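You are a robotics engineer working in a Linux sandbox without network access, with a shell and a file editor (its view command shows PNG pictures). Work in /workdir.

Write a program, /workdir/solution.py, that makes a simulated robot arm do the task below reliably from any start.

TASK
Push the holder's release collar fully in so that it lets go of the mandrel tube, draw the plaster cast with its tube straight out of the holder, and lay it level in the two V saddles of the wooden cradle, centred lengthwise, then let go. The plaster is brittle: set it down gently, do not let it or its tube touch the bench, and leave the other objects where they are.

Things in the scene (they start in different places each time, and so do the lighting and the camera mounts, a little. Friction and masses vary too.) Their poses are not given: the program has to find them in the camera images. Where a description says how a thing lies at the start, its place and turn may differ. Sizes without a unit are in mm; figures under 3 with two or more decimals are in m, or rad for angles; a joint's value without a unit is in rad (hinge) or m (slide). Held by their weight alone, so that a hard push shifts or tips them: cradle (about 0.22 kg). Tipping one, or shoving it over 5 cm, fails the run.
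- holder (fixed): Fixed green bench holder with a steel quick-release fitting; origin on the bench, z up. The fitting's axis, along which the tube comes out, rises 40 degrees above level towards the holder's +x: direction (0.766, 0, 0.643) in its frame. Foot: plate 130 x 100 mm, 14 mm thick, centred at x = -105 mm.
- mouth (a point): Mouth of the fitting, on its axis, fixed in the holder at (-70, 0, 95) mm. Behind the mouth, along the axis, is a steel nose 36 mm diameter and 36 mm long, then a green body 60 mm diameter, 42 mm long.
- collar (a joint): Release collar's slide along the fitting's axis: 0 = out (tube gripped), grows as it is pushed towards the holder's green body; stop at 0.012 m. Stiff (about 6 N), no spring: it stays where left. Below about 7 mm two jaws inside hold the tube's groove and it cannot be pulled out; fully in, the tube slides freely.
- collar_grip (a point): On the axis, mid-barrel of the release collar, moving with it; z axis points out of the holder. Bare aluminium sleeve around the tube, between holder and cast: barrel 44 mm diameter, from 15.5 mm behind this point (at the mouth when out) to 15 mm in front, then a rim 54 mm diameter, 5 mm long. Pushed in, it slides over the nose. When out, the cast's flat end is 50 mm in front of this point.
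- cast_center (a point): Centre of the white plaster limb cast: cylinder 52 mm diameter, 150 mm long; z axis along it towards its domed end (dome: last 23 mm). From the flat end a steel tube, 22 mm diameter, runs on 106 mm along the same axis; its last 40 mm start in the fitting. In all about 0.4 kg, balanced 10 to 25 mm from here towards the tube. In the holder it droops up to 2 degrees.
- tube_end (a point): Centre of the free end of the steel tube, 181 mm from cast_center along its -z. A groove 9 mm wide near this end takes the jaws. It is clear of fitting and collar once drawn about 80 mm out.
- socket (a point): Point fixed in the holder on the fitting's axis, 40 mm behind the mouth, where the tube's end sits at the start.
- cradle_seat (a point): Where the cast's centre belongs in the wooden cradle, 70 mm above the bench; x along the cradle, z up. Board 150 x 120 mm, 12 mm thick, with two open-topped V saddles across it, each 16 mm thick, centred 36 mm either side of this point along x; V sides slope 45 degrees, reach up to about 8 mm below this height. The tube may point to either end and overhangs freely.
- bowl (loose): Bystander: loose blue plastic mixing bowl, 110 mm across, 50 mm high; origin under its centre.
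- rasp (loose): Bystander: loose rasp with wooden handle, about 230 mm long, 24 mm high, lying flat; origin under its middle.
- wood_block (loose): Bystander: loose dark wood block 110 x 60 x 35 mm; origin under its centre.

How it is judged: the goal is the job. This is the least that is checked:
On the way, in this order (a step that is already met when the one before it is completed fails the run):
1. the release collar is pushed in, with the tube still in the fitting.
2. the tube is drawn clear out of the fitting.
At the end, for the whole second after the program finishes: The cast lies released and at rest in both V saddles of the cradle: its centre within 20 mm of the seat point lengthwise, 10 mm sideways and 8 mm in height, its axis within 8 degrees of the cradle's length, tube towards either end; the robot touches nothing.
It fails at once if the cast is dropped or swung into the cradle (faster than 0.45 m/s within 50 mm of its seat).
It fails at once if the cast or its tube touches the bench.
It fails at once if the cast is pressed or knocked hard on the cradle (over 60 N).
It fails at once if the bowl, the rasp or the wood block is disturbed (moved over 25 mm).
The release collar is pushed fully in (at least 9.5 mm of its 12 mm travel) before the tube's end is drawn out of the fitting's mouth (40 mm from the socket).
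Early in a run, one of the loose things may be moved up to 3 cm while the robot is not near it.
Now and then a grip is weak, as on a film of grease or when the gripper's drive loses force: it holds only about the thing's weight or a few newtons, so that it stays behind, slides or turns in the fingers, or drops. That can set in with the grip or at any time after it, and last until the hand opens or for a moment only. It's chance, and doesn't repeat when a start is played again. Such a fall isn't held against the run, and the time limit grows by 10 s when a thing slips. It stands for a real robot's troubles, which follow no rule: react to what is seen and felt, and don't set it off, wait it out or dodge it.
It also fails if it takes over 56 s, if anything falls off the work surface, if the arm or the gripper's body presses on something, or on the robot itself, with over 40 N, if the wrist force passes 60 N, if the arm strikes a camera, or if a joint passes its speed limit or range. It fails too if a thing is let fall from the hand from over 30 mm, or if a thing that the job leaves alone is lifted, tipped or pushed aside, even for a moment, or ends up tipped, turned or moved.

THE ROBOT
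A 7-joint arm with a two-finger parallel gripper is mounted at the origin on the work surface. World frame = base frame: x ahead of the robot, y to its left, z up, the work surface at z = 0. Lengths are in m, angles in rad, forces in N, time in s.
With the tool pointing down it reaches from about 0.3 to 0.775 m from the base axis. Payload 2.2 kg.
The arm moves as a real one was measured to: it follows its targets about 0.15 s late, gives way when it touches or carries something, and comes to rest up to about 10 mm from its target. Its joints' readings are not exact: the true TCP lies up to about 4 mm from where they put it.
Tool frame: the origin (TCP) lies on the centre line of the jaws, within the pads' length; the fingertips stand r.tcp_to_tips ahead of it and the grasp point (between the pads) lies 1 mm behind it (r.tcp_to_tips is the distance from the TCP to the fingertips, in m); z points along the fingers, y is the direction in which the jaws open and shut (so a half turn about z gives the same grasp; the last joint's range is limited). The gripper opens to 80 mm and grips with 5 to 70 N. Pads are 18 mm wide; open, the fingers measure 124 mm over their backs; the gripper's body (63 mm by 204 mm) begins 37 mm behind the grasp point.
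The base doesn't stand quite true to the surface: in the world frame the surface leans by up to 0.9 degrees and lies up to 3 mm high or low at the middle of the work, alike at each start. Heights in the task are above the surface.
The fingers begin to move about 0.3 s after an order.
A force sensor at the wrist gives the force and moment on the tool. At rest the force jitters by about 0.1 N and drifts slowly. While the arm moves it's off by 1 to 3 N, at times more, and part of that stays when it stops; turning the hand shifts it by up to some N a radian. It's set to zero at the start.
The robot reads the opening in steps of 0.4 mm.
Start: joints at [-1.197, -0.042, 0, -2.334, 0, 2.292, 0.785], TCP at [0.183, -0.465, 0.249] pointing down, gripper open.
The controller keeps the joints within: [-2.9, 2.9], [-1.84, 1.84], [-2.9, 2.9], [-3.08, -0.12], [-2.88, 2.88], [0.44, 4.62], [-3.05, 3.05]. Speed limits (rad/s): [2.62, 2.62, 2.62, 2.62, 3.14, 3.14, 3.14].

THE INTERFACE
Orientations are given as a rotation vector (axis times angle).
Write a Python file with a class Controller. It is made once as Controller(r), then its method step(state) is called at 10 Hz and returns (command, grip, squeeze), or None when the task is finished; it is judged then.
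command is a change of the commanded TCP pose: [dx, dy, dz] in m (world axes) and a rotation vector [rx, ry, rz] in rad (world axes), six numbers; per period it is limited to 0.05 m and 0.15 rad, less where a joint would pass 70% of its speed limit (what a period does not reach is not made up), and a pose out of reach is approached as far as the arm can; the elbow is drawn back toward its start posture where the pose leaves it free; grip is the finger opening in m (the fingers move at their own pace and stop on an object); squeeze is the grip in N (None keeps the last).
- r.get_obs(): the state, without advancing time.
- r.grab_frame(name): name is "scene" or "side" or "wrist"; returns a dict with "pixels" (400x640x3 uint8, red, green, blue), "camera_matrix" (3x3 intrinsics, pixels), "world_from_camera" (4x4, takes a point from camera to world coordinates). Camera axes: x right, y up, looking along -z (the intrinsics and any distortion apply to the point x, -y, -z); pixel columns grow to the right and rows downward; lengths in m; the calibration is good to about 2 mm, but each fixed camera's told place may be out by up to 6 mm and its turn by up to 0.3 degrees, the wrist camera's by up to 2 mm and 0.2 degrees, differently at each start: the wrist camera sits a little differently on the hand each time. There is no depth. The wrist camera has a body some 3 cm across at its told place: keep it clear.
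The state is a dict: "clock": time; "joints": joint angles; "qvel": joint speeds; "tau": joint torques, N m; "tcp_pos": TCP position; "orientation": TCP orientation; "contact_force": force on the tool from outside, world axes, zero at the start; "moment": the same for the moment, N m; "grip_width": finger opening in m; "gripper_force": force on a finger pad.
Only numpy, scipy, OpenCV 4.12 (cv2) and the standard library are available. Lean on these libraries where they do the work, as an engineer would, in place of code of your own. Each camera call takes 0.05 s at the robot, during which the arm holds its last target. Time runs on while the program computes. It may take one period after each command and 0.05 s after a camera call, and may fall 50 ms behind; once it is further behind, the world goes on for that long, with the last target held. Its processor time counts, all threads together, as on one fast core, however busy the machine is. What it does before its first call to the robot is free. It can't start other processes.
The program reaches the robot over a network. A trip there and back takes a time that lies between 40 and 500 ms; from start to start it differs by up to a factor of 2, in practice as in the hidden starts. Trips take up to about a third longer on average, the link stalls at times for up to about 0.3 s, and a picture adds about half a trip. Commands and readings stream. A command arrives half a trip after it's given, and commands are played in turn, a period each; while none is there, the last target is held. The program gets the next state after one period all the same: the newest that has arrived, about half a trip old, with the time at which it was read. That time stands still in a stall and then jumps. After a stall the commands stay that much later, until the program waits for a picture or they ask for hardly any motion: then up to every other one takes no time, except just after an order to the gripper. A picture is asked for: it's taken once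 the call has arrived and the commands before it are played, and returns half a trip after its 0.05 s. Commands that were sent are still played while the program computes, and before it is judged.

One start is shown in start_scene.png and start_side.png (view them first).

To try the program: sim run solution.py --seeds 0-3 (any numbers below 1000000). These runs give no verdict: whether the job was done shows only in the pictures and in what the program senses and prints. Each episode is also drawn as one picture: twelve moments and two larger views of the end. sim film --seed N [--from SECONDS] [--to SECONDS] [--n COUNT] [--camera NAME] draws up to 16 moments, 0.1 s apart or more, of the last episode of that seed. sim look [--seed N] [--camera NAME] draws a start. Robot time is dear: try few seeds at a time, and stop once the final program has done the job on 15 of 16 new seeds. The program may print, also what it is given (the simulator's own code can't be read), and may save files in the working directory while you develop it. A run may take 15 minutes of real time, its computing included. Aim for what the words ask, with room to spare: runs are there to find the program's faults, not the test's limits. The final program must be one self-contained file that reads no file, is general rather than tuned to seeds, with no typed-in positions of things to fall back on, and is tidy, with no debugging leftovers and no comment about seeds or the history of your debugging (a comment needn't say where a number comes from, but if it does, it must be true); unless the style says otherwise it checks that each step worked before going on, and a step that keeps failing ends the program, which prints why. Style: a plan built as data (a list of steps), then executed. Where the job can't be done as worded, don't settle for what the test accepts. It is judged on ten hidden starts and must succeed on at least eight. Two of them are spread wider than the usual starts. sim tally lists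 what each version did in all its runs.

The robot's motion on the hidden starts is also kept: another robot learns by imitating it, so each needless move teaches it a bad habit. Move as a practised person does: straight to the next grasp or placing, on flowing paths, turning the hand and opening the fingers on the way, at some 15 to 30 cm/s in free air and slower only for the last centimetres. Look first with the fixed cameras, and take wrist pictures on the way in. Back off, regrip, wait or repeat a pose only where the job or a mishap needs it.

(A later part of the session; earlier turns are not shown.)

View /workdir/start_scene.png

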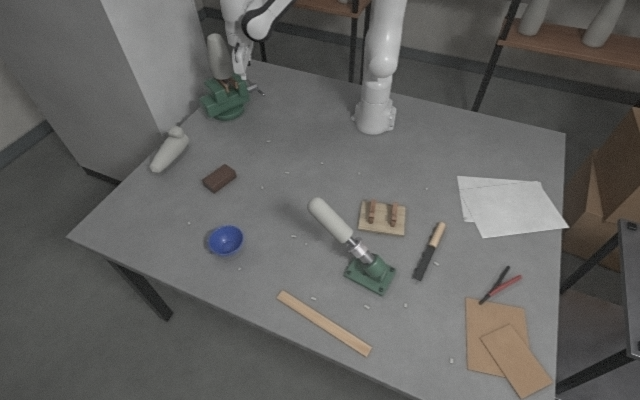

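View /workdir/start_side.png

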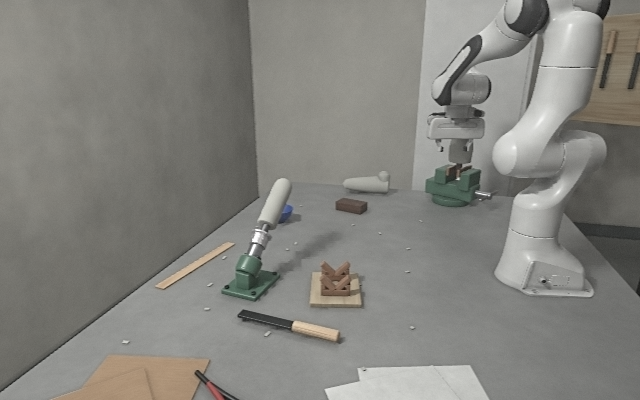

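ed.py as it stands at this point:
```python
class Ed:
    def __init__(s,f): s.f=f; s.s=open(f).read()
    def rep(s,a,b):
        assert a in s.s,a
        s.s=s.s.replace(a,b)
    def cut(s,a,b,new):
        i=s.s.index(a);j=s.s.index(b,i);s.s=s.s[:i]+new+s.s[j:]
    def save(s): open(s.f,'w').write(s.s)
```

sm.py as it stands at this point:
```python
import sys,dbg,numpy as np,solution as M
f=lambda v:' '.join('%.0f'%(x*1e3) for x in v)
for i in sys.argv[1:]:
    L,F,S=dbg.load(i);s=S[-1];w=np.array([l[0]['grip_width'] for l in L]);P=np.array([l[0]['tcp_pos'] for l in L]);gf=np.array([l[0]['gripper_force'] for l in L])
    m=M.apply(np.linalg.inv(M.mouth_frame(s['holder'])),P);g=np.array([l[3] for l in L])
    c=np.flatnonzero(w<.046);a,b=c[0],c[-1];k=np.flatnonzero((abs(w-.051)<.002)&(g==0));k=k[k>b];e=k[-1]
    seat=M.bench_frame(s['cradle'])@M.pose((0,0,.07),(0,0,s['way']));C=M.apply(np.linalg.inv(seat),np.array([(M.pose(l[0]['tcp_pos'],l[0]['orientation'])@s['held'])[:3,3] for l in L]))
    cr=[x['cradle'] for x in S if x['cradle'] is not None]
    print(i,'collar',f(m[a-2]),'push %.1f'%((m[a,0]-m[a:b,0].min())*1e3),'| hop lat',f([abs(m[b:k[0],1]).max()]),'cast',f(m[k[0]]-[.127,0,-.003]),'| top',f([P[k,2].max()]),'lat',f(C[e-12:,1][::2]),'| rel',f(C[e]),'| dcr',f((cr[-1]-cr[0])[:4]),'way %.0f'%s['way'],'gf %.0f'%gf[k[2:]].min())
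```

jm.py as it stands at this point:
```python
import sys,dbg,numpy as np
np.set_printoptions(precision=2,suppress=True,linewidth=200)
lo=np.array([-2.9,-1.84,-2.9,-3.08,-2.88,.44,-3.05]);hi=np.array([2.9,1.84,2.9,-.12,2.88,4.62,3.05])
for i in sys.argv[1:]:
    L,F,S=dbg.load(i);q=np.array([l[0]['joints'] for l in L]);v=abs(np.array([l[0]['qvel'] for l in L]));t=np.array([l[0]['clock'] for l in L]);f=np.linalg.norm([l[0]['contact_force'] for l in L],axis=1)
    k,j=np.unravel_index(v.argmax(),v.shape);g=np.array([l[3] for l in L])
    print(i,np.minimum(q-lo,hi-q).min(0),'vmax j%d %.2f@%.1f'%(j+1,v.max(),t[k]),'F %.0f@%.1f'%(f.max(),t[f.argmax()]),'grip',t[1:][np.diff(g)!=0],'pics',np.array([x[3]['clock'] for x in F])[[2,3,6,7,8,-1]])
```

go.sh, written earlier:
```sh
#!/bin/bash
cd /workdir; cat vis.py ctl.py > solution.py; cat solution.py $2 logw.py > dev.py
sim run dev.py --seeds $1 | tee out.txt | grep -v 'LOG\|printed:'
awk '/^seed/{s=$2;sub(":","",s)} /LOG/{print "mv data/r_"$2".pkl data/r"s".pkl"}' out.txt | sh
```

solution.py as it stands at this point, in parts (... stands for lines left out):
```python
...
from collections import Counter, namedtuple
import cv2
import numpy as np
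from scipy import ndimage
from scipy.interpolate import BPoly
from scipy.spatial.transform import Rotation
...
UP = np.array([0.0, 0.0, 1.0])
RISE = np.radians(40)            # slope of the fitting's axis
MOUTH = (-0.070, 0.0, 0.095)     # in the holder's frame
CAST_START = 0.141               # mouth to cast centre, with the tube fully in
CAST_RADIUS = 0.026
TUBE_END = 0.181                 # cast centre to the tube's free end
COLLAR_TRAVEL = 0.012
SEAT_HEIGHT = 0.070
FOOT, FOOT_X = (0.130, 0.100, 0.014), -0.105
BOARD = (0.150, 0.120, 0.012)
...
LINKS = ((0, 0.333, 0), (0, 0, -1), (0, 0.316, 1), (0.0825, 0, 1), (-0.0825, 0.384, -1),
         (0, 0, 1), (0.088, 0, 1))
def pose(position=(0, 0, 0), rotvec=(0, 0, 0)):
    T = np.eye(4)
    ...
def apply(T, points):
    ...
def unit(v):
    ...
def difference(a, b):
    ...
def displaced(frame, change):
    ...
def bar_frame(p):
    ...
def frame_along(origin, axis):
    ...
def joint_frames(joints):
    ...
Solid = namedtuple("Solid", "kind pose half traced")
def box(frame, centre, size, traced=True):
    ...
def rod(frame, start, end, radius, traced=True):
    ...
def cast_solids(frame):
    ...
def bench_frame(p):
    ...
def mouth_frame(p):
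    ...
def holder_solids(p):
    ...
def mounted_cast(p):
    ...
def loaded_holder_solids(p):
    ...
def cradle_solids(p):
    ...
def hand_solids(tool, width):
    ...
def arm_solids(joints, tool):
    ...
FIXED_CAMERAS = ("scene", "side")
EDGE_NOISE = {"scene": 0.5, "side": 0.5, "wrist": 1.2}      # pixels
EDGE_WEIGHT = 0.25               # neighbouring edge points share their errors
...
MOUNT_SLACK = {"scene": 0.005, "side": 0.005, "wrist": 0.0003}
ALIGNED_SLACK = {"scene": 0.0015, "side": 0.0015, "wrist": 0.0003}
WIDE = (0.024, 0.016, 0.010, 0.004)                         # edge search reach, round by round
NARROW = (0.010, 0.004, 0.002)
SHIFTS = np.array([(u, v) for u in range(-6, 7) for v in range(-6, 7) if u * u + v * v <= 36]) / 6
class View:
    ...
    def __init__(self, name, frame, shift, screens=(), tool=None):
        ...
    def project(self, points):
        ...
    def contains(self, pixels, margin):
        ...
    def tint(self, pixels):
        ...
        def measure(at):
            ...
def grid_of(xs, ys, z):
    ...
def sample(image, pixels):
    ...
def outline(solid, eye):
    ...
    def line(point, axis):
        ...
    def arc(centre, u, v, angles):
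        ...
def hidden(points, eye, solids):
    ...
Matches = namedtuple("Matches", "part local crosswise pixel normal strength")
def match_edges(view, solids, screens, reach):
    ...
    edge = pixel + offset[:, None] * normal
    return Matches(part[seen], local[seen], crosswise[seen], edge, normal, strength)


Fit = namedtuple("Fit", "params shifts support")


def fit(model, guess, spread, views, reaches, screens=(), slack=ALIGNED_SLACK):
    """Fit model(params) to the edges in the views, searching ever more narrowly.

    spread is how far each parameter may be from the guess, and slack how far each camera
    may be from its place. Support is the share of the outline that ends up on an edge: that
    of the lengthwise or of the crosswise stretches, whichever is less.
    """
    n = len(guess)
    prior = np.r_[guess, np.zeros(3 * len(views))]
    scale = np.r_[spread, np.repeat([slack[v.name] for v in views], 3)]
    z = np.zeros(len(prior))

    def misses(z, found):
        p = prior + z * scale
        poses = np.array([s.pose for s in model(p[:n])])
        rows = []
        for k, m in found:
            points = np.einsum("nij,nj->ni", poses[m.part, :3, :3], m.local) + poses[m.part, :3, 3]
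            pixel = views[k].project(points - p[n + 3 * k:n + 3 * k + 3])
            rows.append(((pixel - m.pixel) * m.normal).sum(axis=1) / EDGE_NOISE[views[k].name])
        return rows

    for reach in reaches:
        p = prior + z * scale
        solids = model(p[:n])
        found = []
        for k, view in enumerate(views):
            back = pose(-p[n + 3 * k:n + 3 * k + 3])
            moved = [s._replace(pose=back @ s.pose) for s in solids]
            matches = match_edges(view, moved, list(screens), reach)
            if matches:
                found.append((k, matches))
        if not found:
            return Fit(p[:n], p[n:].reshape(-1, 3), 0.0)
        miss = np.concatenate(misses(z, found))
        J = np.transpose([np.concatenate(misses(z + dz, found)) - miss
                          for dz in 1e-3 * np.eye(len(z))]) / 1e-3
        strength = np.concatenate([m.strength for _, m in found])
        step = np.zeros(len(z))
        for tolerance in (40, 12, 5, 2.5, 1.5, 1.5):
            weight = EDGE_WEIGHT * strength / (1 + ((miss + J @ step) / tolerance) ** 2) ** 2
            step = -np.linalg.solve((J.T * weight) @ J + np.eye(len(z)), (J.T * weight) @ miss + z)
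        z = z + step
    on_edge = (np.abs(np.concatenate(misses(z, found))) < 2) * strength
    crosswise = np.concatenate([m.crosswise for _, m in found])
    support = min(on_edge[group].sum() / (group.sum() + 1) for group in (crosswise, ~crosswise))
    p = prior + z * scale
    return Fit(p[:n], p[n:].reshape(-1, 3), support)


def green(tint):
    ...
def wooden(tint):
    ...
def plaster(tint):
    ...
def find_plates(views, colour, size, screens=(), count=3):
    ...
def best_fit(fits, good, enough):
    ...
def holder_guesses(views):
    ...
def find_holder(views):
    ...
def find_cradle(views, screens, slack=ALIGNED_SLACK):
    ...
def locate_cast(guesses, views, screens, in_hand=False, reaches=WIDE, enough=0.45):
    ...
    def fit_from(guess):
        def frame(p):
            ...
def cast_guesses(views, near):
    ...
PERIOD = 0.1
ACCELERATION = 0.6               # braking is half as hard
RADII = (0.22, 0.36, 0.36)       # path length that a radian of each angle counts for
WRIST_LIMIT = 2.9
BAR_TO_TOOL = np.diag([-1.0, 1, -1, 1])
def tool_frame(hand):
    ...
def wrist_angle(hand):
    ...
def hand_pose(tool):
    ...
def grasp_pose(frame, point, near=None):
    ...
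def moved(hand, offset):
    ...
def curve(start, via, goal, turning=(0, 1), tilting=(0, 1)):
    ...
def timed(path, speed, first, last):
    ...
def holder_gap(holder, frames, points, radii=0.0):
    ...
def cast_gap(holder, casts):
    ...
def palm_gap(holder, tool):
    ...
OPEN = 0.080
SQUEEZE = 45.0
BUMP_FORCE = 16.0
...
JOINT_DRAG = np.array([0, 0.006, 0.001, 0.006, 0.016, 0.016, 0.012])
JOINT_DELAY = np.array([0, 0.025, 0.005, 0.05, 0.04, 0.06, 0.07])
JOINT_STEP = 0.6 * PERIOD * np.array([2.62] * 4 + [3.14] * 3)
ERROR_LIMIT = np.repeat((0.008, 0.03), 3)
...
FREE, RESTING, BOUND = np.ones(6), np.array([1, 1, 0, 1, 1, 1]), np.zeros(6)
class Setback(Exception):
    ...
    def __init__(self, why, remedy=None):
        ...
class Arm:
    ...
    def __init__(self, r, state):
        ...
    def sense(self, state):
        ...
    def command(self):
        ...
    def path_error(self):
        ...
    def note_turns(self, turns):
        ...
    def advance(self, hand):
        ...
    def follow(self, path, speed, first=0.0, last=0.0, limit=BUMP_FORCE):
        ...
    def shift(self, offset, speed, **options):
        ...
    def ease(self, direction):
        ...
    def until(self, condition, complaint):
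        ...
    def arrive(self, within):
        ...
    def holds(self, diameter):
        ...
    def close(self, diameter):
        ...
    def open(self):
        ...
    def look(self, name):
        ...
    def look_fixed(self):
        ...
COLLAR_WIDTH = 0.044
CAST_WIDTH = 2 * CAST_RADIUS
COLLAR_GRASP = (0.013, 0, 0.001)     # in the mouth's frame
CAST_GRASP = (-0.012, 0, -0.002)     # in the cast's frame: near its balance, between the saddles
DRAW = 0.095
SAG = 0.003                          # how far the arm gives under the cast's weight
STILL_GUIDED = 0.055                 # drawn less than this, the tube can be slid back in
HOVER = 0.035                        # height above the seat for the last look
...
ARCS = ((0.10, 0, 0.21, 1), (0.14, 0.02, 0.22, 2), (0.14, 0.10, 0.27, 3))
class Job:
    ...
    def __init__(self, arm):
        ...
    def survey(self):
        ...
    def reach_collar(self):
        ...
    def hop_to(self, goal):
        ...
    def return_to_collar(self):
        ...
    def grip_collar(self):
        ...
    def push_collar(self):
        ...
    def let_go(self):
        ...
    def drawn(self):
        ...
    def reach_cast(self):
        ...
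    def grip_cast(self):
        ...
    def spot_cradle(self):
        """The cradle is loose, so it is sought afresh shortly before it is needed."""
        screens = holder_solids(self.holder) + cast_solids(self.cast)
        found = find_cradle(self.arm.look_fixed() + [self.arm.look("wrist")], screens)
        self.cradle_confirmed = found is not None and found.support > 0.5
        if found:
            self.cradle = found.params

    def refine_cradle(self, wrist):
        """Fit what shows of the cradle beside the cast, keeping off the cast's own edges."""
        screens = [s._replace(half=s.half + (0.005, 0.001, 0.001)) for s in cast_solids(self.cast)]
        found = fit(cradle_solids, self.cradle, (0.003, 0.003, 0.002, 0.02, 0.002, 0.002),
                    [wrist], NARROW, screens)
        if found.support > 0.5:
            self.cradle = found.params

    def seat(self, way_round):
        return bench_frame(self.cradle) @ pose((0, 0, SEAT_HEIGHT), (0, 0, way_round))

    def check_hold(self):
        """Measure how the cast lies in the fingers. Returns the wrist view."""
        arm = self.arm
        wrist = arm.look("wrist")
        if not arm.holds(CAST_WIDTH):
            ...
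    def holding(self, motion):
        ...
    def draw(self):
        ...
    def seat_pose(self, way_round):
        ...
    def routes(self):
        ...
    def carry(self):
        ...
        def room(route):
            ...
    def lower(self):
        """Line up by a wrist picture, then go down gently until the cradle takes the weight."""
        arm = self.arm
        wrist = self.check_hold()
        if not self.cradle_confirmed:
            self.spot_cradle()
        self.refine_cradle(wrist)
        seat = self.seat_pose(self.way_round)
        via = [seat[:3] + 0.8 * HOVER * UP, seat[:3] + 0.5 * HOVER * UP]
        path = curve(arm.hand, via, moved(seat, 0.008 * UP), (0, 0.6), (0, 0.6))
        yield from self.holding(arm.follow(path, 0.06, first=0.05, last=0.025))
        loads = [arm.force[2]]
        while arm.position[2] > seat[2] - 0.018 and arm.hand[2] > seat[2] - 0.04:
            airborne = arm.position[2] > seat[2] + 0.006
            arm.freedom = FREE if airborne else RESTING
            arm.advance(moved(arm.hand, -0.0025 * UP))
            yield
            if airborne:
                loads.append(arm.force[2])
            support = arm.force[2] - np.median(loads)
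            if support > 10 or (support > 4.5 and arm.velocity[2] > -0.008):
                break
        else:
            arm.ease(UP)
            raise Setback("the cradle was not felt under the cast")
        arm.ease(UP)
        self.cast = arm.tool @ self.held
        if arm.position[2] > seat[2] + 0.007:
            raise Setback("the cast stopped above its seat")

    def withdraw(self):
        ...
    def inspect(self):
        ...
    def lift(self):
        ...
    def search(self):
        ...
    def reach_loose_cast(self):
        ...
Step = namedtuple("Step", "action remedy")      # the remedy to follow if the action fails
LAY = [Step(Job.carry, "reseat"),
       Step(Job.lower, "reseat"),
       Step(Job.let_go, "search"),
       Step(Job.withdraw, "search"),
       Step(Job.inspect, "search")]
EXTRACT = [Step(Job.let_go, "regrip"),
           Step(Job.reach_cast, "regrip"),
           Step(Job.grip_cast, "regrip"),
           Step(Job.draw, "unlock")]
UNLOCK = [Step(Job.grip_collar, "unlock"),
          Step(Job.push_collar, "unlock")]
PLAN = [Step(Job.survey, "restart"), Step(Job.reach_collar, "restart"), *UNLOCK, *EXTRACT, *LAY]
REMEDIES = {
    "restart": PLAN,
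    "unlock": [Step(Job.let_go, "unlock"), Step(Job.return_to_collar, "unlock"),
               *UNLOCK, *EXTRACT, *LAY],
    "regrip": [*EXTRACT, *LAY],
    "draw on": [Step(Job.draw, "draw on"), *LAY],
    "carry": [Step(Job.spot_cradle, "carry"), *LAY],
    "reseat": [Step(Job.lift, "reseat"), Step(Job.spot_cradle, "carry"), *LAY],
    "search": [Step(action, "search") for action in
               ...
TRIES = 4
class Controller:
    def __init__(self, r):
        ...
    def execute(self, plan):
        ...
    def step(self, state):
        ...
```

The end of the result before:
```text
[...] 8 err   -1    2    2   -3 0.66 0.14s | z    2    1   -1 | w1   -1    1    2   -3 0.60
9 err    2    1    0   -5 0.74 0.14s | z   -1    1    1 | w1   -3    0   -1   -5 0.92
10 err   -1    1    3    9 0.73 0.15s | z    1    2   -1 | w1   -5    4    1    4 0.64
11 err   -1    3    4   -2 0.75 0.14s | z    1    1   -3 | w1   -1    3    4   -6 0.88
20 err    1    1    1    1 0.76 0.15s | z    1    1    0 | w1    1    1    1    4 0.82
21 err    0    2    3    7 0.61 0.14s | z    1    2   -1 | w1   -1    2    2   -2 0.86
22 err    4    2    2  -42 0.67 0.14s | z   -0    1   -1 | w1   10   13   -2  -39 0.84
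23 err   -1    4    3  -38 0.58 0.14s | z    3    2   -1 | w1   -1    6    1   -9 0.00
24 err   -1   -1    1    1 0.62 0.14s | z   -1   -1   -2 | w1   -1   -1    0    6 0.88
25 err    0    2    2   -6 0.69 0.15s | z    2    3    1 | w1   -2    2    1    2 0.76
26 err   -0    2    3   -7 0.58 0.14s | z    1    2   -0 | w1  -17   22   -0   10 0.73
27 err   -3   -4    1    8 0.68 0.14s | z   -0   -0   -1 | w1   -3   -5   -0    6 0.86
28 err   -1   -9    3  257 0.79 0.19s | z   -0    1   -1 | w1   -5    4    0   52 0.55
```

```bash
cd /workdir; python3 - <<'E'
from ed import Ed
e=Ed('vis.py')
e.rep("screens=(), slack=ALIGNED_SLACK):","screens=(), slack=ALIGNED_SLACK, unseen=0.0):")
e.rep("whichever is less.\n","whichever is less; unseen is the\n    support of stretches that are out of sight.\n")
e.rep("    support = min(on_edge[group].sum() / (group.sum() + 1) for group in (crosswise, ~crosswise))","    support = min((on_edge[group].sum() + unseen) / (group.sum() + 1)\n                  for group in (crosswise, ~crosswise))")
e.save()
e=Ed('ctl.py')
e.cut("    def refine_cradle","    def seat(",'''    def refine_cradle(self, wrist):
        """Fit what shows of the cradle beside the cast. Returns whether it is where expected."""
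        screens = [s._replace(half=s.half + (0.005, 0.001, 0.001)) for s in cast_solids(self.cast)]
        found = fit(cradle_solids, self.cradle, (0.003, 0.003, 0.002, 0.02, 0.002, 0.002),
                    [wrist], NARROW, screens, unseen=1.0)
        agrees = found.support > 0.5 and np.linalg.norm((found.params - self.cradle)[:2]) < 0.008
        if agrees:
            self.cradle = found.params
        return agrees

''')
e.rep('''        if not self.cradle_confirmed:
            self.spot_cradle()
        self.refine_cradle(wrist)
''','''        if not (self.cradle_confirmed and self.refine_cradle(wrist)):
            self.spot_cradle()
''')
e.save()
E
./go.sh 100-111; python3 sm.py {100..111}; python3 jm.py {100..111} | cut -d g -f1;  awk 'length>100{print FILENAME": "FNR}' solution.py; sed -n '/--- the arm/,$p' solution.py
```

```text
seed 100: ran (17.99 s, 0.54 s of it while the program computed)
  peaks : {'wrist_N': 13.47, 'joint_speed': 0.32}
    The cast is in the cradle, [-1.2 -0.4  0.7] mm off its seat and 0.4 degrees askew.
    H2:0.72 C2:0.72 H1:0.67 H3:0.71 C3:0.80 P1:0.86 P1:0.86 C1:0.93 P1:0.90 C1:0.79
seed 101: ran (17.07 s, 0.54 s of it while the program computed)
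  peaks : {'wrist_N': 14.27, 'joint_speed': 0.34}
    The cast is in the cradle, [ 0.3 -0.1  3. ] mm off its seat and 1.0 degrees askew.
    H2:0.67 C2:0.69 H1:0.70 H3:0.69 C3:0.76 P1:0.85 P1:0.86 C1:1.00 P1:0.86 C1:0.86
seed 102: ran (17.73 s, 0.55 s of it while the program computed)
  peaks : {'wrist_N': 13.4, 'joint_speed': 0.33}
    The cast is in the cradle, [-0.8  0.3 -1.2] mm off its seat and 0.3 degrees askew.
    H2:0.66 C2:0.79 H1:0.74 H3:0.68 C3:0.73 P1:0.82 P1:0.53 C1:1.00 P1:0.95 C1:0.65
seed 103: ran (17.55 s, 0.55 s of it while the program computed)
  peaks : {'wrist_N': 17.28, 'joint_speed': 0.34}
    The cast is in the cradle, [-0.4  0.1  0.6] mm off its seat and 1.1 degrees askew.
    H2:0.65 C2:0.76 H1:0.66 H3:0.66 C3:0.63 P1:0.81 P1:0.86 C1:0.84 P1:0.86 C1:0.83
seed 104: ran (17.05 s, 0.53 s of it while the program computed)
  peaks : {'wrist_N': 17.05, 'joint_speed': 0.27}
    The cast is in the cradle, [-0.1 -0.1  2.2] mm off its seat and 1.6 degrees askew.
    H2:0.72 C2:0.74 H1:0.64 H3:0.70 C3:0.58 P1:0.84 P1:0.86 C1:0.96 P1:0.86 C1:0.77
seed 105: ran (17.79 s, 0.62 s of it while the program computed)
  peaks : {'wrist_N': 15.56, 'joint_speed': 0.34}
    The cast is in the cradle, [-0.8 -0.2  0.5] mm off its seat and 1.6 degrees askew.
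    H2:0.67 C2:0.74 H1:0.72 H3:0.69 C3:0.44 C3:0.40 C3:0.75 P1:0.81 P1:0.86 C1:1.00 P1:0.90 C1:0.78
seed 106: ran (17.33 s, 0.56 s of it while the program computed)
  peaks : {'wrist_N': 12.85, 'joint_speed': 0.33}
    The cast is in the cradle, [0.  0.2 2.1] mm off its seat and 0.9 degrees askew.
    H2:0.71 C2:0.74 H1:0.75 H3:0.68 C3:0.65 P1:0.79 P1:0.85 C1:1.00 P1:0.86 C1:0.71
seed 107: ran (17.52 s, 0.56 s of it while the program computed)
  peaks : {'wrist_N': 12.37, 'joint_speed': 0.24}
    The cast is in the cradle, [-0.3  0.6  2.1] mm off its seat and 0.7 degrees askew.
    H2:0.69 C2:0.84 H1:0.76 H3:0.69 C3:0.84 P1:0.89 P1:0.86 C1:0.92 P1:0.81 C1:0.75
seed 108: ran (16.96 s, 0.5 s of it while the program computed)
  peaks : {'wrist_N': 13.88, 'joint_speed': 0.45}
    The cast is in the cradle, [-0.6  0.4  1.5] mm off its seat and 0.2 degrees askew.
    H2:0.67 C2:0.65 H1:0.72 H3:0.69 C3:0.71 P1:0.86 P1:0.86 C1:1.00 P1:0.95 C1:0.74
seed 109: ran (17.52 s, 0.56 s of it while the program computed)
  peaks : {'wrist_N': 17.74, 'joint_speed': 0.35}
    The cast is in the cradle, [ 0.1 -0.   2.4] mm off its seat and 0.9 degrees askew.
    H2:0.65 C2:0.66 H1:0.67 H3:0.65 C3:0.68 P1:0.79 P1:0.86 C1:1.00 P1:0.86 C1:0.79
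seed 110: ran (17.23 s, 0.57 s of it while the program computed)
  peaks : {'wrist_N': 13.08, 'joint_speed': 0.41}
    The cast is in the cradle, [-1.7  0.1  1.7] mm off its seat and 0.0 degrees askew.
    H2:0.68 C2:0.66 H1:0.76 H3:0.70 C3:0.75 P1:0.84 P1:0.86 C1:1.00 P1:0.95 C1:0.77
seed 111: ran (16.88 s, 0.55 s of it while the program computed)
  peaks : {'wrist_N': 16.48, 'joint_speed': 0.38}
    The cast is in the cradle, [-1.   0.5  1. ] mm off its seat and 0.7 degrees askew.
    H2:0.71 C2:0.71 H1:0.72 H3:0.72 C3:0.78 P1:0.90 P1:0.86 C1:1.00 P1:0.90 C1:0.73
12 run
100 collar 12 -1 -0 push 12.7 | hop lat 8 cast 1 1 -1 | top 237 lat -5 -3 -1 -1 -1 -1 -0 0 0 0 1 1 -1 -0 | rel -1 -0 1 | dcr 13 18 0 -3 way 3 gf 45
101 collar 14 2 4 push 12.5 | hop lat 4 cast -0 -0 -3 | top 256 lat -7 -2 -2 -5 -3 -2 -0 0 0 1 1 3 1 1 | rel 1 -0 3 | dcr -25 2 -1 -2 way 3 gf 45
102 collar 14 0 2 push 12.8 | hop lat 7 cast 1 1 -4 | top 236 lat 6 -5 -3 -4 -1 1 2 2 2 2 2 2 -2 -2 | rel -1 2 7 | dcr -22 1 -2 -10 way 3 gf 45
103 collar 13 2 3 push 12.6 | hop lat 6 cast -0 1 -2 | top 252 lat -4 -2 -2 -3 -3 -2 -1 -0 0 1 2 4 10 14 | rel 0 -1 2 | dcr -11 -4 2 -5 way 3 gf 45
104 collar 14 1 2 push 12.6 | hop lat 7 cast 1 1 0 | top 240 lat -6 -2 1 -2 -3 -2 -0 -0 0 0 1 1 -2 -1 | rel 0 -0 2 | dcr -19 -11 1 13 way 3 gf 45
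105 collar 14 -0 2 push 12.5 | hop lat 7 cast 1 0 -2 | top 241 lat -6 -5 -6 -4 -1 -0 -1 -0 0 1 1 2 -2 -1 | rel 0 -1 2 | dcr 17 30 1 -2 way 3 gf 45
106 collar 12 2 3 push 12.2 | hop lat 4 cast 0 1 -3 | top 253 lat -4 -3 -4 -3 -2 -2 -1 0 0 0 0 2 -0 -0 | rel 0 -1 3 | dcr 34 -12 -1 -2 way 3 gf 45
107 collar 12 -1 0 push 12.5 | hop lat 8 cast 1 1 -2 | top 239 lat -7 -4 0 -0 -2 -1 0 1 1 1 1 2 -2 -0 | rel 0 0 2 | dcr -12 -21 0 2 way 3 gf 45
108 collar 13 1 2 push 12.2 | hop lat 7 cast 2 2 -2 | top 240 lat -6 0 1 -1 -2 -2 0 0 0 1 1 1 -1 0 | rel -0 0 2 | dcr -14 -14 -1 -4 way 3 gf 45
109 collar 14 1 3 push 12.6 | hop lat 7 cast 1 1 -3 | top 255 lat -7 -3 -2 -3 -3 -2 -0 -0 -0 0 1 3 2 | rel 0 -0 2 | dcr -6 -14 2 -7 way 3 gf 45
110 collar 13 1 2 push 12.4 | hop lat 5 cast 1 2 -1 | top 246 lat -4 -3 -3 -3 -2 -2 -2 -0 0 0 1 2 1 1 | rel -2 -2 3 | dcr 14 -21 0 12 way 3 gf 45
111 collar 14 1 1 push 12.5 | hop lat 7 cast -1 1 -2 | top 240 lat -7 -5 -4 -3 -1 -0 -0 0 1 1 2 0 0 -0 | rel -0 -0 2 | dcr -25 11 0 1 way 3 gf 45
100 [1.7  0.86 2.52 0.56 2.11 1.07 2.08] vmax j4 0.84@11.8 F 14@7.1 
101 [1.7  1.14 2.35 0.43 1.84 1.3  2.18] vmax j5 1.04@11.6 F 20@7.2 
102 [1.7  1.16 2.47 0.39 1.95 1.24 2.11] vmax j4 0.85@12.6 F 13@7.4 
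103 [1.7  1.29 2.37 0.48 1.82 1.32 2.18] vmax j5 1.06@12.2 F 16@7.6 
104 [1.7  0.96 2.44 0.58 2.16 1.06 2.07] vmax j5 0.78@11.9 F 17@7.1 
105 [1.7  1.04 2.43 0.56 2.07 1.16 2.09] vmax j4 0.89@12.8 F 16@7.4 
106 [1.7  1.14 2.38 0.49 2.14 1.26 2.15] vmax j5 1.04@12.1 F 14@7.1 
107 [1.7  1.02 2.51 0.61 2.06 1.13 2.09] vmax j5 0.73@12.1 F 13@6.1 
108 [1.7  1.15 2.47 0.55 2.17 1.16 1.76] vmax j7 1.38@11.8 F 14@6.7 
109 [1.7  1.03 2.44 0.59 1.99 1.29 2.14] vmax j5 1.09@12.1 F 18@7.4 
110 [1.7  1.26 2.38 0.46 2.21 1.19 2.08] vmax j7 1.28@12.2 F 17@7.1 
111 [1.7  1.05 2.45 0.6  2.11 1.13 1.86] vmax j7 1.15@12.0 F 17@7.2 
solution.py: 278
# ---------------------------------------------------------------- the arm

OPEN = 0.080
SQUEEZE = 45.0
BUMP_FORCE = 16.0
# How far friction holds each joint back (rad), and how much later than the first it follows (s).
JOINT_DRAG = np.array([0, 0.006, 0.001, 0.006, 0.016, 0.016, 0.012])
JOINT_DELAY = np.array([0, 0.025, 0.005, 0.05, 0.04, 0.06, 0.07])
JOINT_STEP = 0.6 * PERIOD * np.array([2.62] * 4 + [3.14] * 3)
ERROR_LIMIT = np.repeat((0.008, 0.03), 3)
# Which errors (shift, then turn) may be corrected: in the air, on a support, or held fast.
FREE, RESTING, BOUND = np.ones(6), np.array([1, 1, 0, 1, 1, 1]), np.zeros(6)


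class Setback(Exception):
    """A step did not work; remedy overrides the one that the step names."""

    def __init__(self, why, remedy=None):
        super().__init__(why)
        self.remedy = remedy


class Arm:
    """Makes the real hand follow self.hand. Its generators yield once per period."""

    def __init__(self, r, state):
        self.r = r
        self.sense(state)
        self.hand, self.target, self.grip = hand_pose(self.tool), self.tool, OPEN
        self.trail = [(state["clock"], self.hand)]
        self.drag, self.rush = np.zeros(7), np.zeros(7)      # the joints' leads
        self.error, self.trim = np.zeros(6), np.zeros(6)     # the path error and its integral
        self.freedom = FREE
        self.backlog = 0.0       # how late commands are played since the link last stalled
        self.last_look = 0       # length of the trail at the last picture, which clears a backlog
        self.shifts = {name: np.zeros(3) for name in EDGE_NOISE}
        self.camera_to_tool = np.linalg.inv(r.grab_frame("wrist")["world_from_camera"]) @ self.tool

    def sense(self, state):
        self.state = state
        self.tool = pose(state["tcp_pos"], state["orientation"])
        self.position = self.tool[:3, 3]
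        self.force = np.array(state["contact_force"])
        self.width = state["grip_width"]
        frames = joint_frames(state["joints"])
        axes, origins = frames[:, :3, 2], frames[:, :3, 3]
        self.jacobian = np.c_[np.cross(axes, self.position - origins), axes].T
        self.inverse = np.linalg.pinv(self.jacobian)
        self.velocity = self.jacobian[:3] @ state["qvel"]

    def command(self):
        """The change of target: the wanted pose, led by the joints' lags and by the error seen."""
        clock, speeds = self.state["clock"], self.state["qvel"]
        if len(self.trail) > self.last_look + 1:
            self.backlog = np.clip(clock - self.trail[-1][0] - PERIOD, self.backlog, 0.4)
        self.trail.append((clock, self.hand))
        elbow_drift = speeds - self.inverse @ self.jacobian @ speeds
        self.note_turns(elbow_drift * PERIOD)
        caution = 1 / (1 + self.backlog / 0.25)
        self.error += 0.6 * (caution * self.freedom * self.path_error() - self.error)
        self.trim = np.clip(self.trim + 0.08 * self.error, -3 * ERROR_LIMIT, 3 * ERROR_LIMIT)
        lead = self.jacobian @ (self.drag + self.rush) + 0.7 * self.error + self.trim
        change = difference(displaced(tool_frame(self.hand), lead), self.target)
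        # Ask for no more than a period can do, so that self.target stays the robot's target.
        change /= max(1, np.linalg.norm(change[:3]) / 0.045, np.linalg.norm(change[3:]) / 0.148,
                      *np.abs(self.inverse @ change) / JOINT_STEP)
        self.target, self.rush = displaced(self.target, change), np.zeros(7)
        return change, self.grip, SQUEEZE

    def path_error(self):
        """How far the hand is off the stretch of path it should be on; it fades out with speed."""
        times, hands = map(np.array, zip(*self.trail[-14:]))
        moments = self.state["clock"] - np.linspace(0.15, 0.6 + self.backlog, 60)
        recent = np.transpose([np.interp(moments, times, column) for column in hands.T])
        stretch = np.linalg.norm((recent[0] - recent[-1]) * np.repeat((1, 0.5), 3))
        nearest = recent[np.linalg.norm(recent[:, :3] - self.position, axis=1).argmin()]
        error = np.clip(difference(tool_frame(nearest), self.tool), -ERROR_LIMIT, ERROR_LIMIT)
        return error * np.interp(stretch, (0.06, 0.12), (1, 0))

    def note_turns(self, turns):
        self.drag = np.clip(self.drag + 2 * turns, -JOINT_DRAG, JOINT_DRAG)

    def advance(self, hand):
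        turns = self.inverse @ difference(tool_frame(hand), tool_frame(self.hand))
        self.note_turns(turns)
        self.hand, self.rush = hand, JOINT_DELAY * turns / PERIOD

    def follow(self, path, speed, first=0.0, last=0.0, limit=BUMP_FORCE):
        """Run along the path; on meeting something, go back a little along it."""
        before, begun = self.force, len(self.trail) - 1
        for hand in timed(path, speed, first, last):
            self.advance(hand)
            yield
            if np.linalg.norm(self.force - before) > limit:
                for _, earlier in self.trail[max(begun, len(self.trail) - 7):-1][::-1]:
                    self.advance(earlier)
                    yield
                raise Setback("the hand met resistance")

    def shift(self, offset, speed, **options):
        yield from self.follow(curve(self.hand, [], moved(self.hand, offset)), speed, **options)

    def ease(self, direction):
        """Stop pressing along a direction."""
        self.hand = moved(self.hand, direction * ((self.position - self.hand[:3]) @ direction))
        self.trim[:3] -= direction * (self.trim[:3] @ direction)

    def until(self, condition, complaint):
        for _ in range(20):
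            if condition():
                return
            yield
        raise Setback(complaint)

    def arrive(self, within):
        yield from self.until(lambda: np.linalg.norm(self.hand[:3] - self.position) < within,
                              "the hand did not reach its place")

    def holds(self, diameter):
        return abs(self.width - diameter) < 0.006

    def close(self, diameter):
        self.grip = 0.0
        yield from self.until(lambda: self.width < diameter + 0.014, "the fingers did not close")
        self.freedom = BOUND
        yield from self.until(lambda: self.holds(diameter) and self.state["gripper_force"] > 0.5,
                              "the fingers found nothing of the right size")

    def open(self):
        self.grip, wide = OPEN, min(self.width + 0.008, OPEN - 0.003)
        yield from self.until(lambda: self.width > wide, "the fingers did not open")
        self.freedom = FREE

    def look(self, name):
        """A view that also knows where the tool was, and what the robot hides."""
        frame = self.r.grab_frame(name)
        self.sense(self.r.get_obs())
        if name == "wrist":
            tool, screens = frame["world_from_camera"] @ self.camera_to_tool, []
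        else:
            tool, screens = self.tool, arm_solids(self.state["joints"], self.tool)
        self.trail.append((max(self.state["clock"] - PERIOD, self.trail[-1][0]), self.hand))
        self.backlog, self.last_look = 0.0, len(self.trail)
        return View(name, frame, self.shifts[name], screens + hand_solids(tool, self.width), tool)

    def look_fixed(self):
        return [self.look(name) for name in FIXED_CAMERAS]


# ---------------------------------------------------------------- the steps

COLLAR_WIDTH = 0.044
CAST_WIDTH = 2 * CAST_RADIUS
COLLAR_GRASP = (0.013, 0, 0.001)     # in the mouth's frame
CAST_GRASP = (-0.012, 0, -0.002)     # in the cast's frame: near its balance, between the saddles
DRAW = 0.095
SAG = 0.003                          # how far the arm gives under the cast's weight
STILL_GUIDED = 0.055                 # drawn less than this, the tube can be slid back in
HOVER = 0.035                        # height above the seat for the last look
# Arcs to the cradle: pull onward along the cast, pull upward, height over the seat and its weight.
ARCS = ((0.10, 0, 0.21, 1), (0.14, 0.02, 0.22, 2), (0.14, 0.10, 0.27, 3))


class Job:
    """What is known of the scene, and the steps; those that move yield once per period."""

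    def __init__(self, arm):
        self.arm = arm
        self.first_views = None
        self.holder = self.cradle = None     # parameters of their models
        self.cast = None                     # the cast's frame when last known
        self.held = None                     # the same in the tool's frame
        self.way_round = 0.0                 # the cast's turn in the cradle: 0 or pi
        self.pushed = 0.0                    # how far the hand has gone with the collar
        self.idle_force = None               # the force reading before the collar is touched
        self.cradle_confirmed = False

    def survey(self):
        self.arm.shifts.update((name, np.zeros(3)) for name in FIXED_CAMERAS)
        self.first_views = self.arm.look_fixed()
        holder = find_holder(self.first_views)
        if holder is None:
            raise Setback("no holder with a cast in sight")
< truncated lines 258-271 >
...= arm.look("wrist")
        spread = (0.01, 0.01, 0.005, 0.03, 0.006, 0.006, 1e-4, 0.01)
        near = fit(loaded_holder_solids, self.holder, spread, [wrist], (0.015, 0.008, 0.004))
        found = fit(loaded_holder_solids, near.params, spread, self.first_views + [wrist],
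                    (0.014, 0.005, 0.002), slack=MOUNT_SLACK)
        if near.support < 0.35 or found.support < 0.4:
            raise Setback("the wrist camera does not see the holder where it was found")
        self.holder, self.cast = found.params, mounted_cast(found.params)
        arm.shifts.update(zip(FIXED_CAMERAS, found.shifts))
        goal = grasp_pose(mouth_frame(self.holder), COLLAR_GRASP)
        yield from arm.follow(curve(arm.hand, [goal[:3] + 0.04 * UP], goal), 0.15, first=0.08)
        yield from arm.arrive(0.02)

    def hop_to(self, goal):
        """Move along the fitting's axis with open fingers, arching a little off it."""
        arm = self.arm
        way = goal[:3] - arm.hand[:3]
        arch = 0.13 * np.linalg.norm(way) * mouth_frame(self.holder)[:3, 2]
        via = [arm.hand[:3] + share * way + arch for share in (0.2, 0.75)]
        yield from arm.follow(curve(arm.hand, via, goal), 0.2)
        yield from arm.arrive(0.015)

    def return_to_collar(self):
        yield from self.hop_to(grasp_pose(mouth_frame(self.holder) @ pose((-0.006, 0, 0)),
                                          COLLAR_GRASP))

    def grip_collar(self):
        self.idle_force = self.arm.force
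        yield from self.arm.close(COLLAR_WIDTH)

    def push_collar(self):
        """Push until the collar has gone its travel and stands against its stop."""
        arm, axis = self.arm, mouth_frame(self.holder)[:3, 0]
        start = arm.position
        for _ in range(30):
            travel, force = (start - arm.position) @ axis, (arm.force - self.idle_force) @ axis
            home = self.pushed + travel > 0.0105 and force > 12 and abs(arm.velocity @ axis) < 0.01
            if home or force > 26 or travel > COLLAR_TRAVEL + 0.005:
                break
            arm.advance(moved(arm.hand, -axis * (0.003 if force < 10 else 0.0015)))
            yield
        arm.ease(axis)
        self.pushed += travel
        if not home:
            raise Setback(f"no stop felt: {1000 * travel:.0f} mm of travel, {force:.0f} N")
        self.holder[6] = COLLAR_TRAVEL

    def let_go(self):
        yield from self.arm.open()

    def drawn(self):
        """How far out of the fitting the cast was when last known."""
        return (np.linalg.inv(mouth_frame(self.holder)) @ self.cast)[0, 3] - CAST_START

    def reach_cast(self):
        self.cast = mounted_cast(self.holder) @ pose((max(self.drawn(), 0), 0, 0))
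        yield from self.hop_to(grasp_pose(self.cast, CAST_GRASP, self.arm.hand))

    def grip_cast(self):
        """Close on the cast, and find the cradle while the fingers move."""
        arm = self.arm
        arm.grip = 0.0
        yield
        self.spot_cradle()
        yield from arm.close(CAST_WIDTH)
        self.held = np.linalg.inv(arm.tool) @ self.cast

    def spot_cradle(self):
        """The cradle is loose, so it is sought afresh shortly before it is needed."""
        screens = holder_solids(self.holder) + cast_solids(self.cast)
        found = find_cradle(self.arm.look_fixed() + [self.arm.look("wrist")], screens)
        self.cradle_confirmed = found is not None and found.support > 0.5
        if found:
            self.cradle = found.params

    def refine_cradle(self, wrist):
        """Fit what shows of the cradle beside the cast. Returns whether it is where expected."""
        screens = [s._replace(half=s.half + (0.005, 0.001, 0.001)) for s in cast_solids(self.cast)]
        found = fit(cradle_solids, self.cradle, (0.003, 0.003, 0.002, 0.02, 0.002, 0.002),
                    [wrist], NARROW, screens, unseen=1.0)
        agrees = found.support > 0.5 and np.linalg.norm((found.params - self.cradle)[:2]) < 0.008
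        if agrees:
            self.cradle = found.params
        return agrees

    def seat(self, way_round):
        return bench_frame(self.cradle) @ pose((0, 0, SEAT_HEIGHT), (0, 0, way_round))

    def check_hold(self):
        """Measure how the cast lies in the fingers. Returns the wrist view."""
        arm = self.arm
        wrist = arm.look("wrist")
        if not arm.holds(CAST_WIDTH):
            raise Setback("the cast slipped out of the fingers", "search")
        screens = holder_solids(self.holder)
        cast = locate_cast([wrist.tool @ self.held], [wrist], screens, in_hand=True, reaches=NARROW)
        if cast is None:
            fixed, wrist = arm.look_fixed(), arm.look("wrist")
            guesses = (wrist.tool @ pose(rotvec=(0, tilt, 0)) @ self.held @ pose((slide, 0, 0))
                       for tilt in (0, -0.3, 0.3, -0.7)
                       for slide in (0, -0.025, -0.05, -0.075, 0.025))
            cast = locate_cast(guesses, fixed + [wrist], screens, in_hand=True, enough=0.3)
        if cast is not None:
            self.held = np.linalg.inv(wrist.tool) @ cast
        self.cast = wrist.tool @ self.held
        return wrist

    def holding(self, motion):
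        """Run a motion for as long as the cast stays in the fingers."""
        for _ in motion:
            yield
            if not self.arm.holds(CAST_WIDTH):
                raise Setback("the cast slipped out of the fingers", "search")
            self.cast = self.arm.tool @ self.held

    def draw(self):
        """Pull along the fitting's axis, and see that the tube has come clear."""
        arm, axis = self.arm, mouth_frame(self.holder)[:3, 0]
        arm.trim[2] += SAG
        weak = 0
        for _ in self.holding(arm.shift((DRAW - self.drawn()) * axis, 0.1, last=0.03, limit=22)):
            yield
            weak = weak + 1 if arm.state["gripper_force"] < SQUEEZE / 3 else 0
            if weak > 1 and self.drawn() < 0.015:
                break
        self.check_hold()
        self.cast = tool_frame(arm.hand) @ self.held
        drawn = self.drawn()
        if drawn < STILL_GUIDED:
            arm.trim[2] -= SAG
            yield from arm.shift(-max(drawn, 0) * axis, 0.08)
            self.cast = tool_frame(arm.hand) @ self.held
            raise Setback("the grip on the cast is weak", "regrip")
        if drawn < DRAW - 0.012:
            arm.trim[2] -= SAG
            raise Setback("the cast slid in the fingers and is not clear yet", "draw on")
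        arm.freedom = FREE

    def seat_pose(self, way_round):
        """The hand pose that seats the cast, rolled about the cast if the holder is in the way."""
        tools = (self.seat(way_round) @ pose(rotvec=(roll, 0, 0)) @ np.linalg.inv(self.held)
                 for roll in (0, 0.12, -0.12, 0.24, -0.24, 0.36, -0.36))
        return hand_pose(max(tools, key=lambda tool: min(palm_gap(self.holder, tool), 0.014)))

    def routes(self):
        """Paths to just above the seat: the smaller turn first, and lower arcs before higher."""
        start = self.arm.hand
        axis = (tool_frame(start) @ self.held)[:3, 0]
        for way_round in sorted((0, np.pi), key=lambda w: abs(self.seat_pose(w)[3] - start[3])):
            goal = moved(self.seat_pose(way_round), HOVER * UP)
            if abs(wrist_angle(goal)) > WRIST_LIMIT or abs(goal[4]) > 1.0:
                continue
            for onward, rise, height, weight in ARCS:
                via = [start[:3] + onward * max(axis[2], 0) * axis + rise * UP]
                via += weight * [np.r_[goal[:2], min(height, start[2] + rise + 0.03)]]
                yield way_round, curve(start, via, goal, (0, 0.8), (0, 0.65))

    def carry(self):
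        """Level the cast on the way to the cradle, the way round that clears the holder."""
        def room(route):
            casts = [tool_frame(hand) @ self.held for hand in route[1][14::5]]
            return min(cast_gap(self.holder, casts + [self.seat(route[0])]), 0.02)

        route = max(self.routes(), key=room, default=None)
        if route is None or room(route) < 0.004:
            raise Setback("no clear way to the cradle within the wrist's range", "carry")
        self.way_round, path = route
        yield from self.holding(self.arm.follow(path, 0.27, first=0.03, last=0.05))

    def lower(self):
        """Line up by a wrist picture, then go down gently until the cradle takes the weight."""
        arm = self.arm
        wrist = self.check_hold()
        if not (self.cradle_confirmed and self.refine_cradle(wrist)):
            self.spot_cradle()
        seat = self.seat_pose(self.way_round)
        via = [seat[:3] + 0.8 * HOVER * UP, seat[:3] + 0.5 * HOVER * UP]
        path = curve(arm.hand, via, moved(seat, 0.008 * UP), (0, 0.6), (0, 0.6))
        yield from self.holding(arm.follow(path, 0.06, first=0.05, last=0.025))
        loads = [arm.force[2]]
        while arm.position[2] > seat[2] - 0.018 and arm.hand[2] > seat[2] - 0.04:
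            airborne = arm.position[2] > seat[2] + 0.006
            arm.freedom = FREE if airborne else RESTING
            arm.advance(moved(arm.hand, -0.0025 * UP))
            yield
            if airborne:
                loads.append(arm.force[2])
            support = arm.force[2] - np.median(loads)
            if support > 10 or (support > 4.5 and arm.velocity[2] > -0.008):
                break
        else:
            arm.ease(UP)
            raise Setback("the cradle was not felt under the cast")
        arm.ease(UP)
        self.cast = arm.tool @ self.held
        if arm.position[2] > seat[2] + 0.007:
            raise Setback("the cast stopped above its seat")

    def withdraw(self):
        yield from self.arm.shift(-0.06 * self.arm.tool[:3, 2], 0.15)

    def inspect(self):
        arm = self.arm
        yield from arm.arrive(0.025)
        wrist, screens = arm.look("wrist"), holder_solids(self.holder)
        cast = locate_cast([self.cast], [wrist], screens, reaches=(0.005, 0.003, 0.002))
        if cast is None:
            cast = locate_cast([self.cast, self.seat(self.way_round)], [wrist] + arm.look_fixed(),
                               screens, enough=0.35)
        if cast is None:
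            raise Setback("the cast is not seen in the cradle")
        self.cast = cast
        self.refine_cradle(wrist)
        off = np.linalg.inv(self.seat(self.way_round)) @ cast
        askew = np.degrees(np.arccos(min(off[0, 0], 1)))
        report = f"{np.round(1000 * off[:3, 3], 1)} mm off its seat and {askew:.1f} degrees askew"
        if (np.abs(off[:3, 3]) > (0.014, 0.009, 0.007)).any() or askew > 6:
            raise Setback(f"the cast lies {report}")
        print(f"The cast is in the cradle, {report}.")

    def lift(self):
        rise = max(0.14 - self.arm.hand[2], 0.03)
        yield from self.holding(self.arm.shift(rise * UP, 0.15, last=0.03))
        self.arm.freedom = FREE
        self.check_hold()

    def search(self):
        """With the hand clear of things, find a cast that got away."""
        arm = self.arm
        if arm.hand[2] < 0.17:
            yield from arm.shift((0.18 - arm.hand[2]) * UP, 0.2)
        views = arm.look_fixed()
        screens = holder_solids(self.holder) + cradle_solids(self.cradle)
        mounted = mounted_cast(self.holder)
        cast = locate_cast([mounted, *cast_guesses(views, self.cast[:3, 3])], views, screens,
                           enough=0.35)
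        if cast is None:
            yield from arm.shift(0.07 * UP, 0.2)
            raise Setback("the cast is not in sight")
        self.cast = cast
        off = np.linalg.inv(mounted) @ cast
        if np.hypot(*off[1:3, 3]) < 0.015 and off[0, 0] > 0.98:
            raise Setback("the cast is still in the holder", "regrip")

    def reach_loose_cast(self):
        arm = self.arm
        above = moved(grasp_pose(self.cast, CAST_GRASP, arm.hand), 0.11 * UP)
        via = [np.r_[above[:2], max(arm.hand[2], above[2] + 0.05)]] * 2
        yield from arm.follow(curve(arm.hand, via, above, (0, 0.85)), 0.3, last=0.05)
        screens = holder_solids(self.holder) + cradle_solids(self.cradle)
        guesses = (frame_along(apply(self.cast, np.array([0, rolled, 0])), way * self.cast[:3, 0])
                   for rolled in (0, 0.03, -0.03) for way in (1, -1))
        cast = locate_cast(guesses, [arm.look("wrist"), arm.look("scene")], screens, enough=0.4)
        if cast is None:
            raise Setback("the cast is no longer where it was seen")
        self.cast = cast
        goal = grasp_pose(cast, CAST_GRASP, arm.hand)
        path = curve(arm.hand, [goal[:3] + 0.08 * UP] * 2, goal, (0, 0.6), (0, 0.6))
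        yield from arm.follow(path, 0.12)
        yield from arm.arrive(0.006)


# ---------------------------------------------------------------- the plan

Step = namedtuple("Step", "action remedy")      # the remedy to follow if the action fails

LAY = [Step(Job.carry, "reseat"),
       Step(Job.lower, "reseat"),
       Step(Job.let_go, "search"),
       Step(Job.withdraw, "search"),
       Step(Job.inspect, "search")]
EXTRACT = [Step(Job.let_go, "regrip"),
           Step(Job.reach_cast, "regrip"),
           Step(Job.grip_cast, "regrip"),
           Step(Job.draw, "unlock")]
UNLOCK = [Step(Job.grip_collar, "unlock"),
          Step(Job.push_collar, "unlock")]
PLAN = [Step(Job.survey, "restart"), Step(Job.reach_collar, "restart"), *UNLOCK, *EXTRACT, *LAY]

REMEDIES = {
    "restart": PLAN,
    "unlock": [Step(Job.let_go, "unlock"), Step(Job.return_to_collar, "unlock"),
               *UNLOCK, *EXTRACT, *LAY],
    "regrip": [*EXTRACT, *LAY],
    "draw on": [Step(Job.draw, "draw on"), *LAY],
    "carry": [Step(Job.spot_cradle, "carry"), *LAY],
    "reseat": [Step(Job.lift, "reseat"), Step(Job.spot_cradle, "carry"), *LAY],
    "search": [Step(action, "search") for action in
               (Job.let_go, Job.search, Job.reach_loose_cast, Job.grip_cast, Job.lift)] + LAY,
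}
TRIES = 4


class Controller:
    def __init__(self, r):
        self.r = r
        self.arm = self.job = None
        self.run = self.execute(PLAN)

    def execute(self, plan):
        steps, failures = list(plan), Counter()
        while steps:
            step = steps.pop(0)
            try:
                yield from step.action(self.job) or ()
            except Setback as setback:
                name = step.action.__name__
                failures[name] += 1
                if failures[name] == TRIES:
                    print(f"Giving up, {name} keeps failing: {setback}.")
                    return
                print(f"{name} failed at {self.arm.state['clock']:.1f} s: {setback}.")
                steps = list(REMEDIES[setback.remedy or step.remedy])

    def step(self, state):
        if self.arm is None:
            self.arm = Arm(self.r, state)
            self.job = Job(self.arm)
        self.arm.sense(state)
        try:
            next(self.run)
        except StopIteration:
            return None
        return self.arm.command()
```

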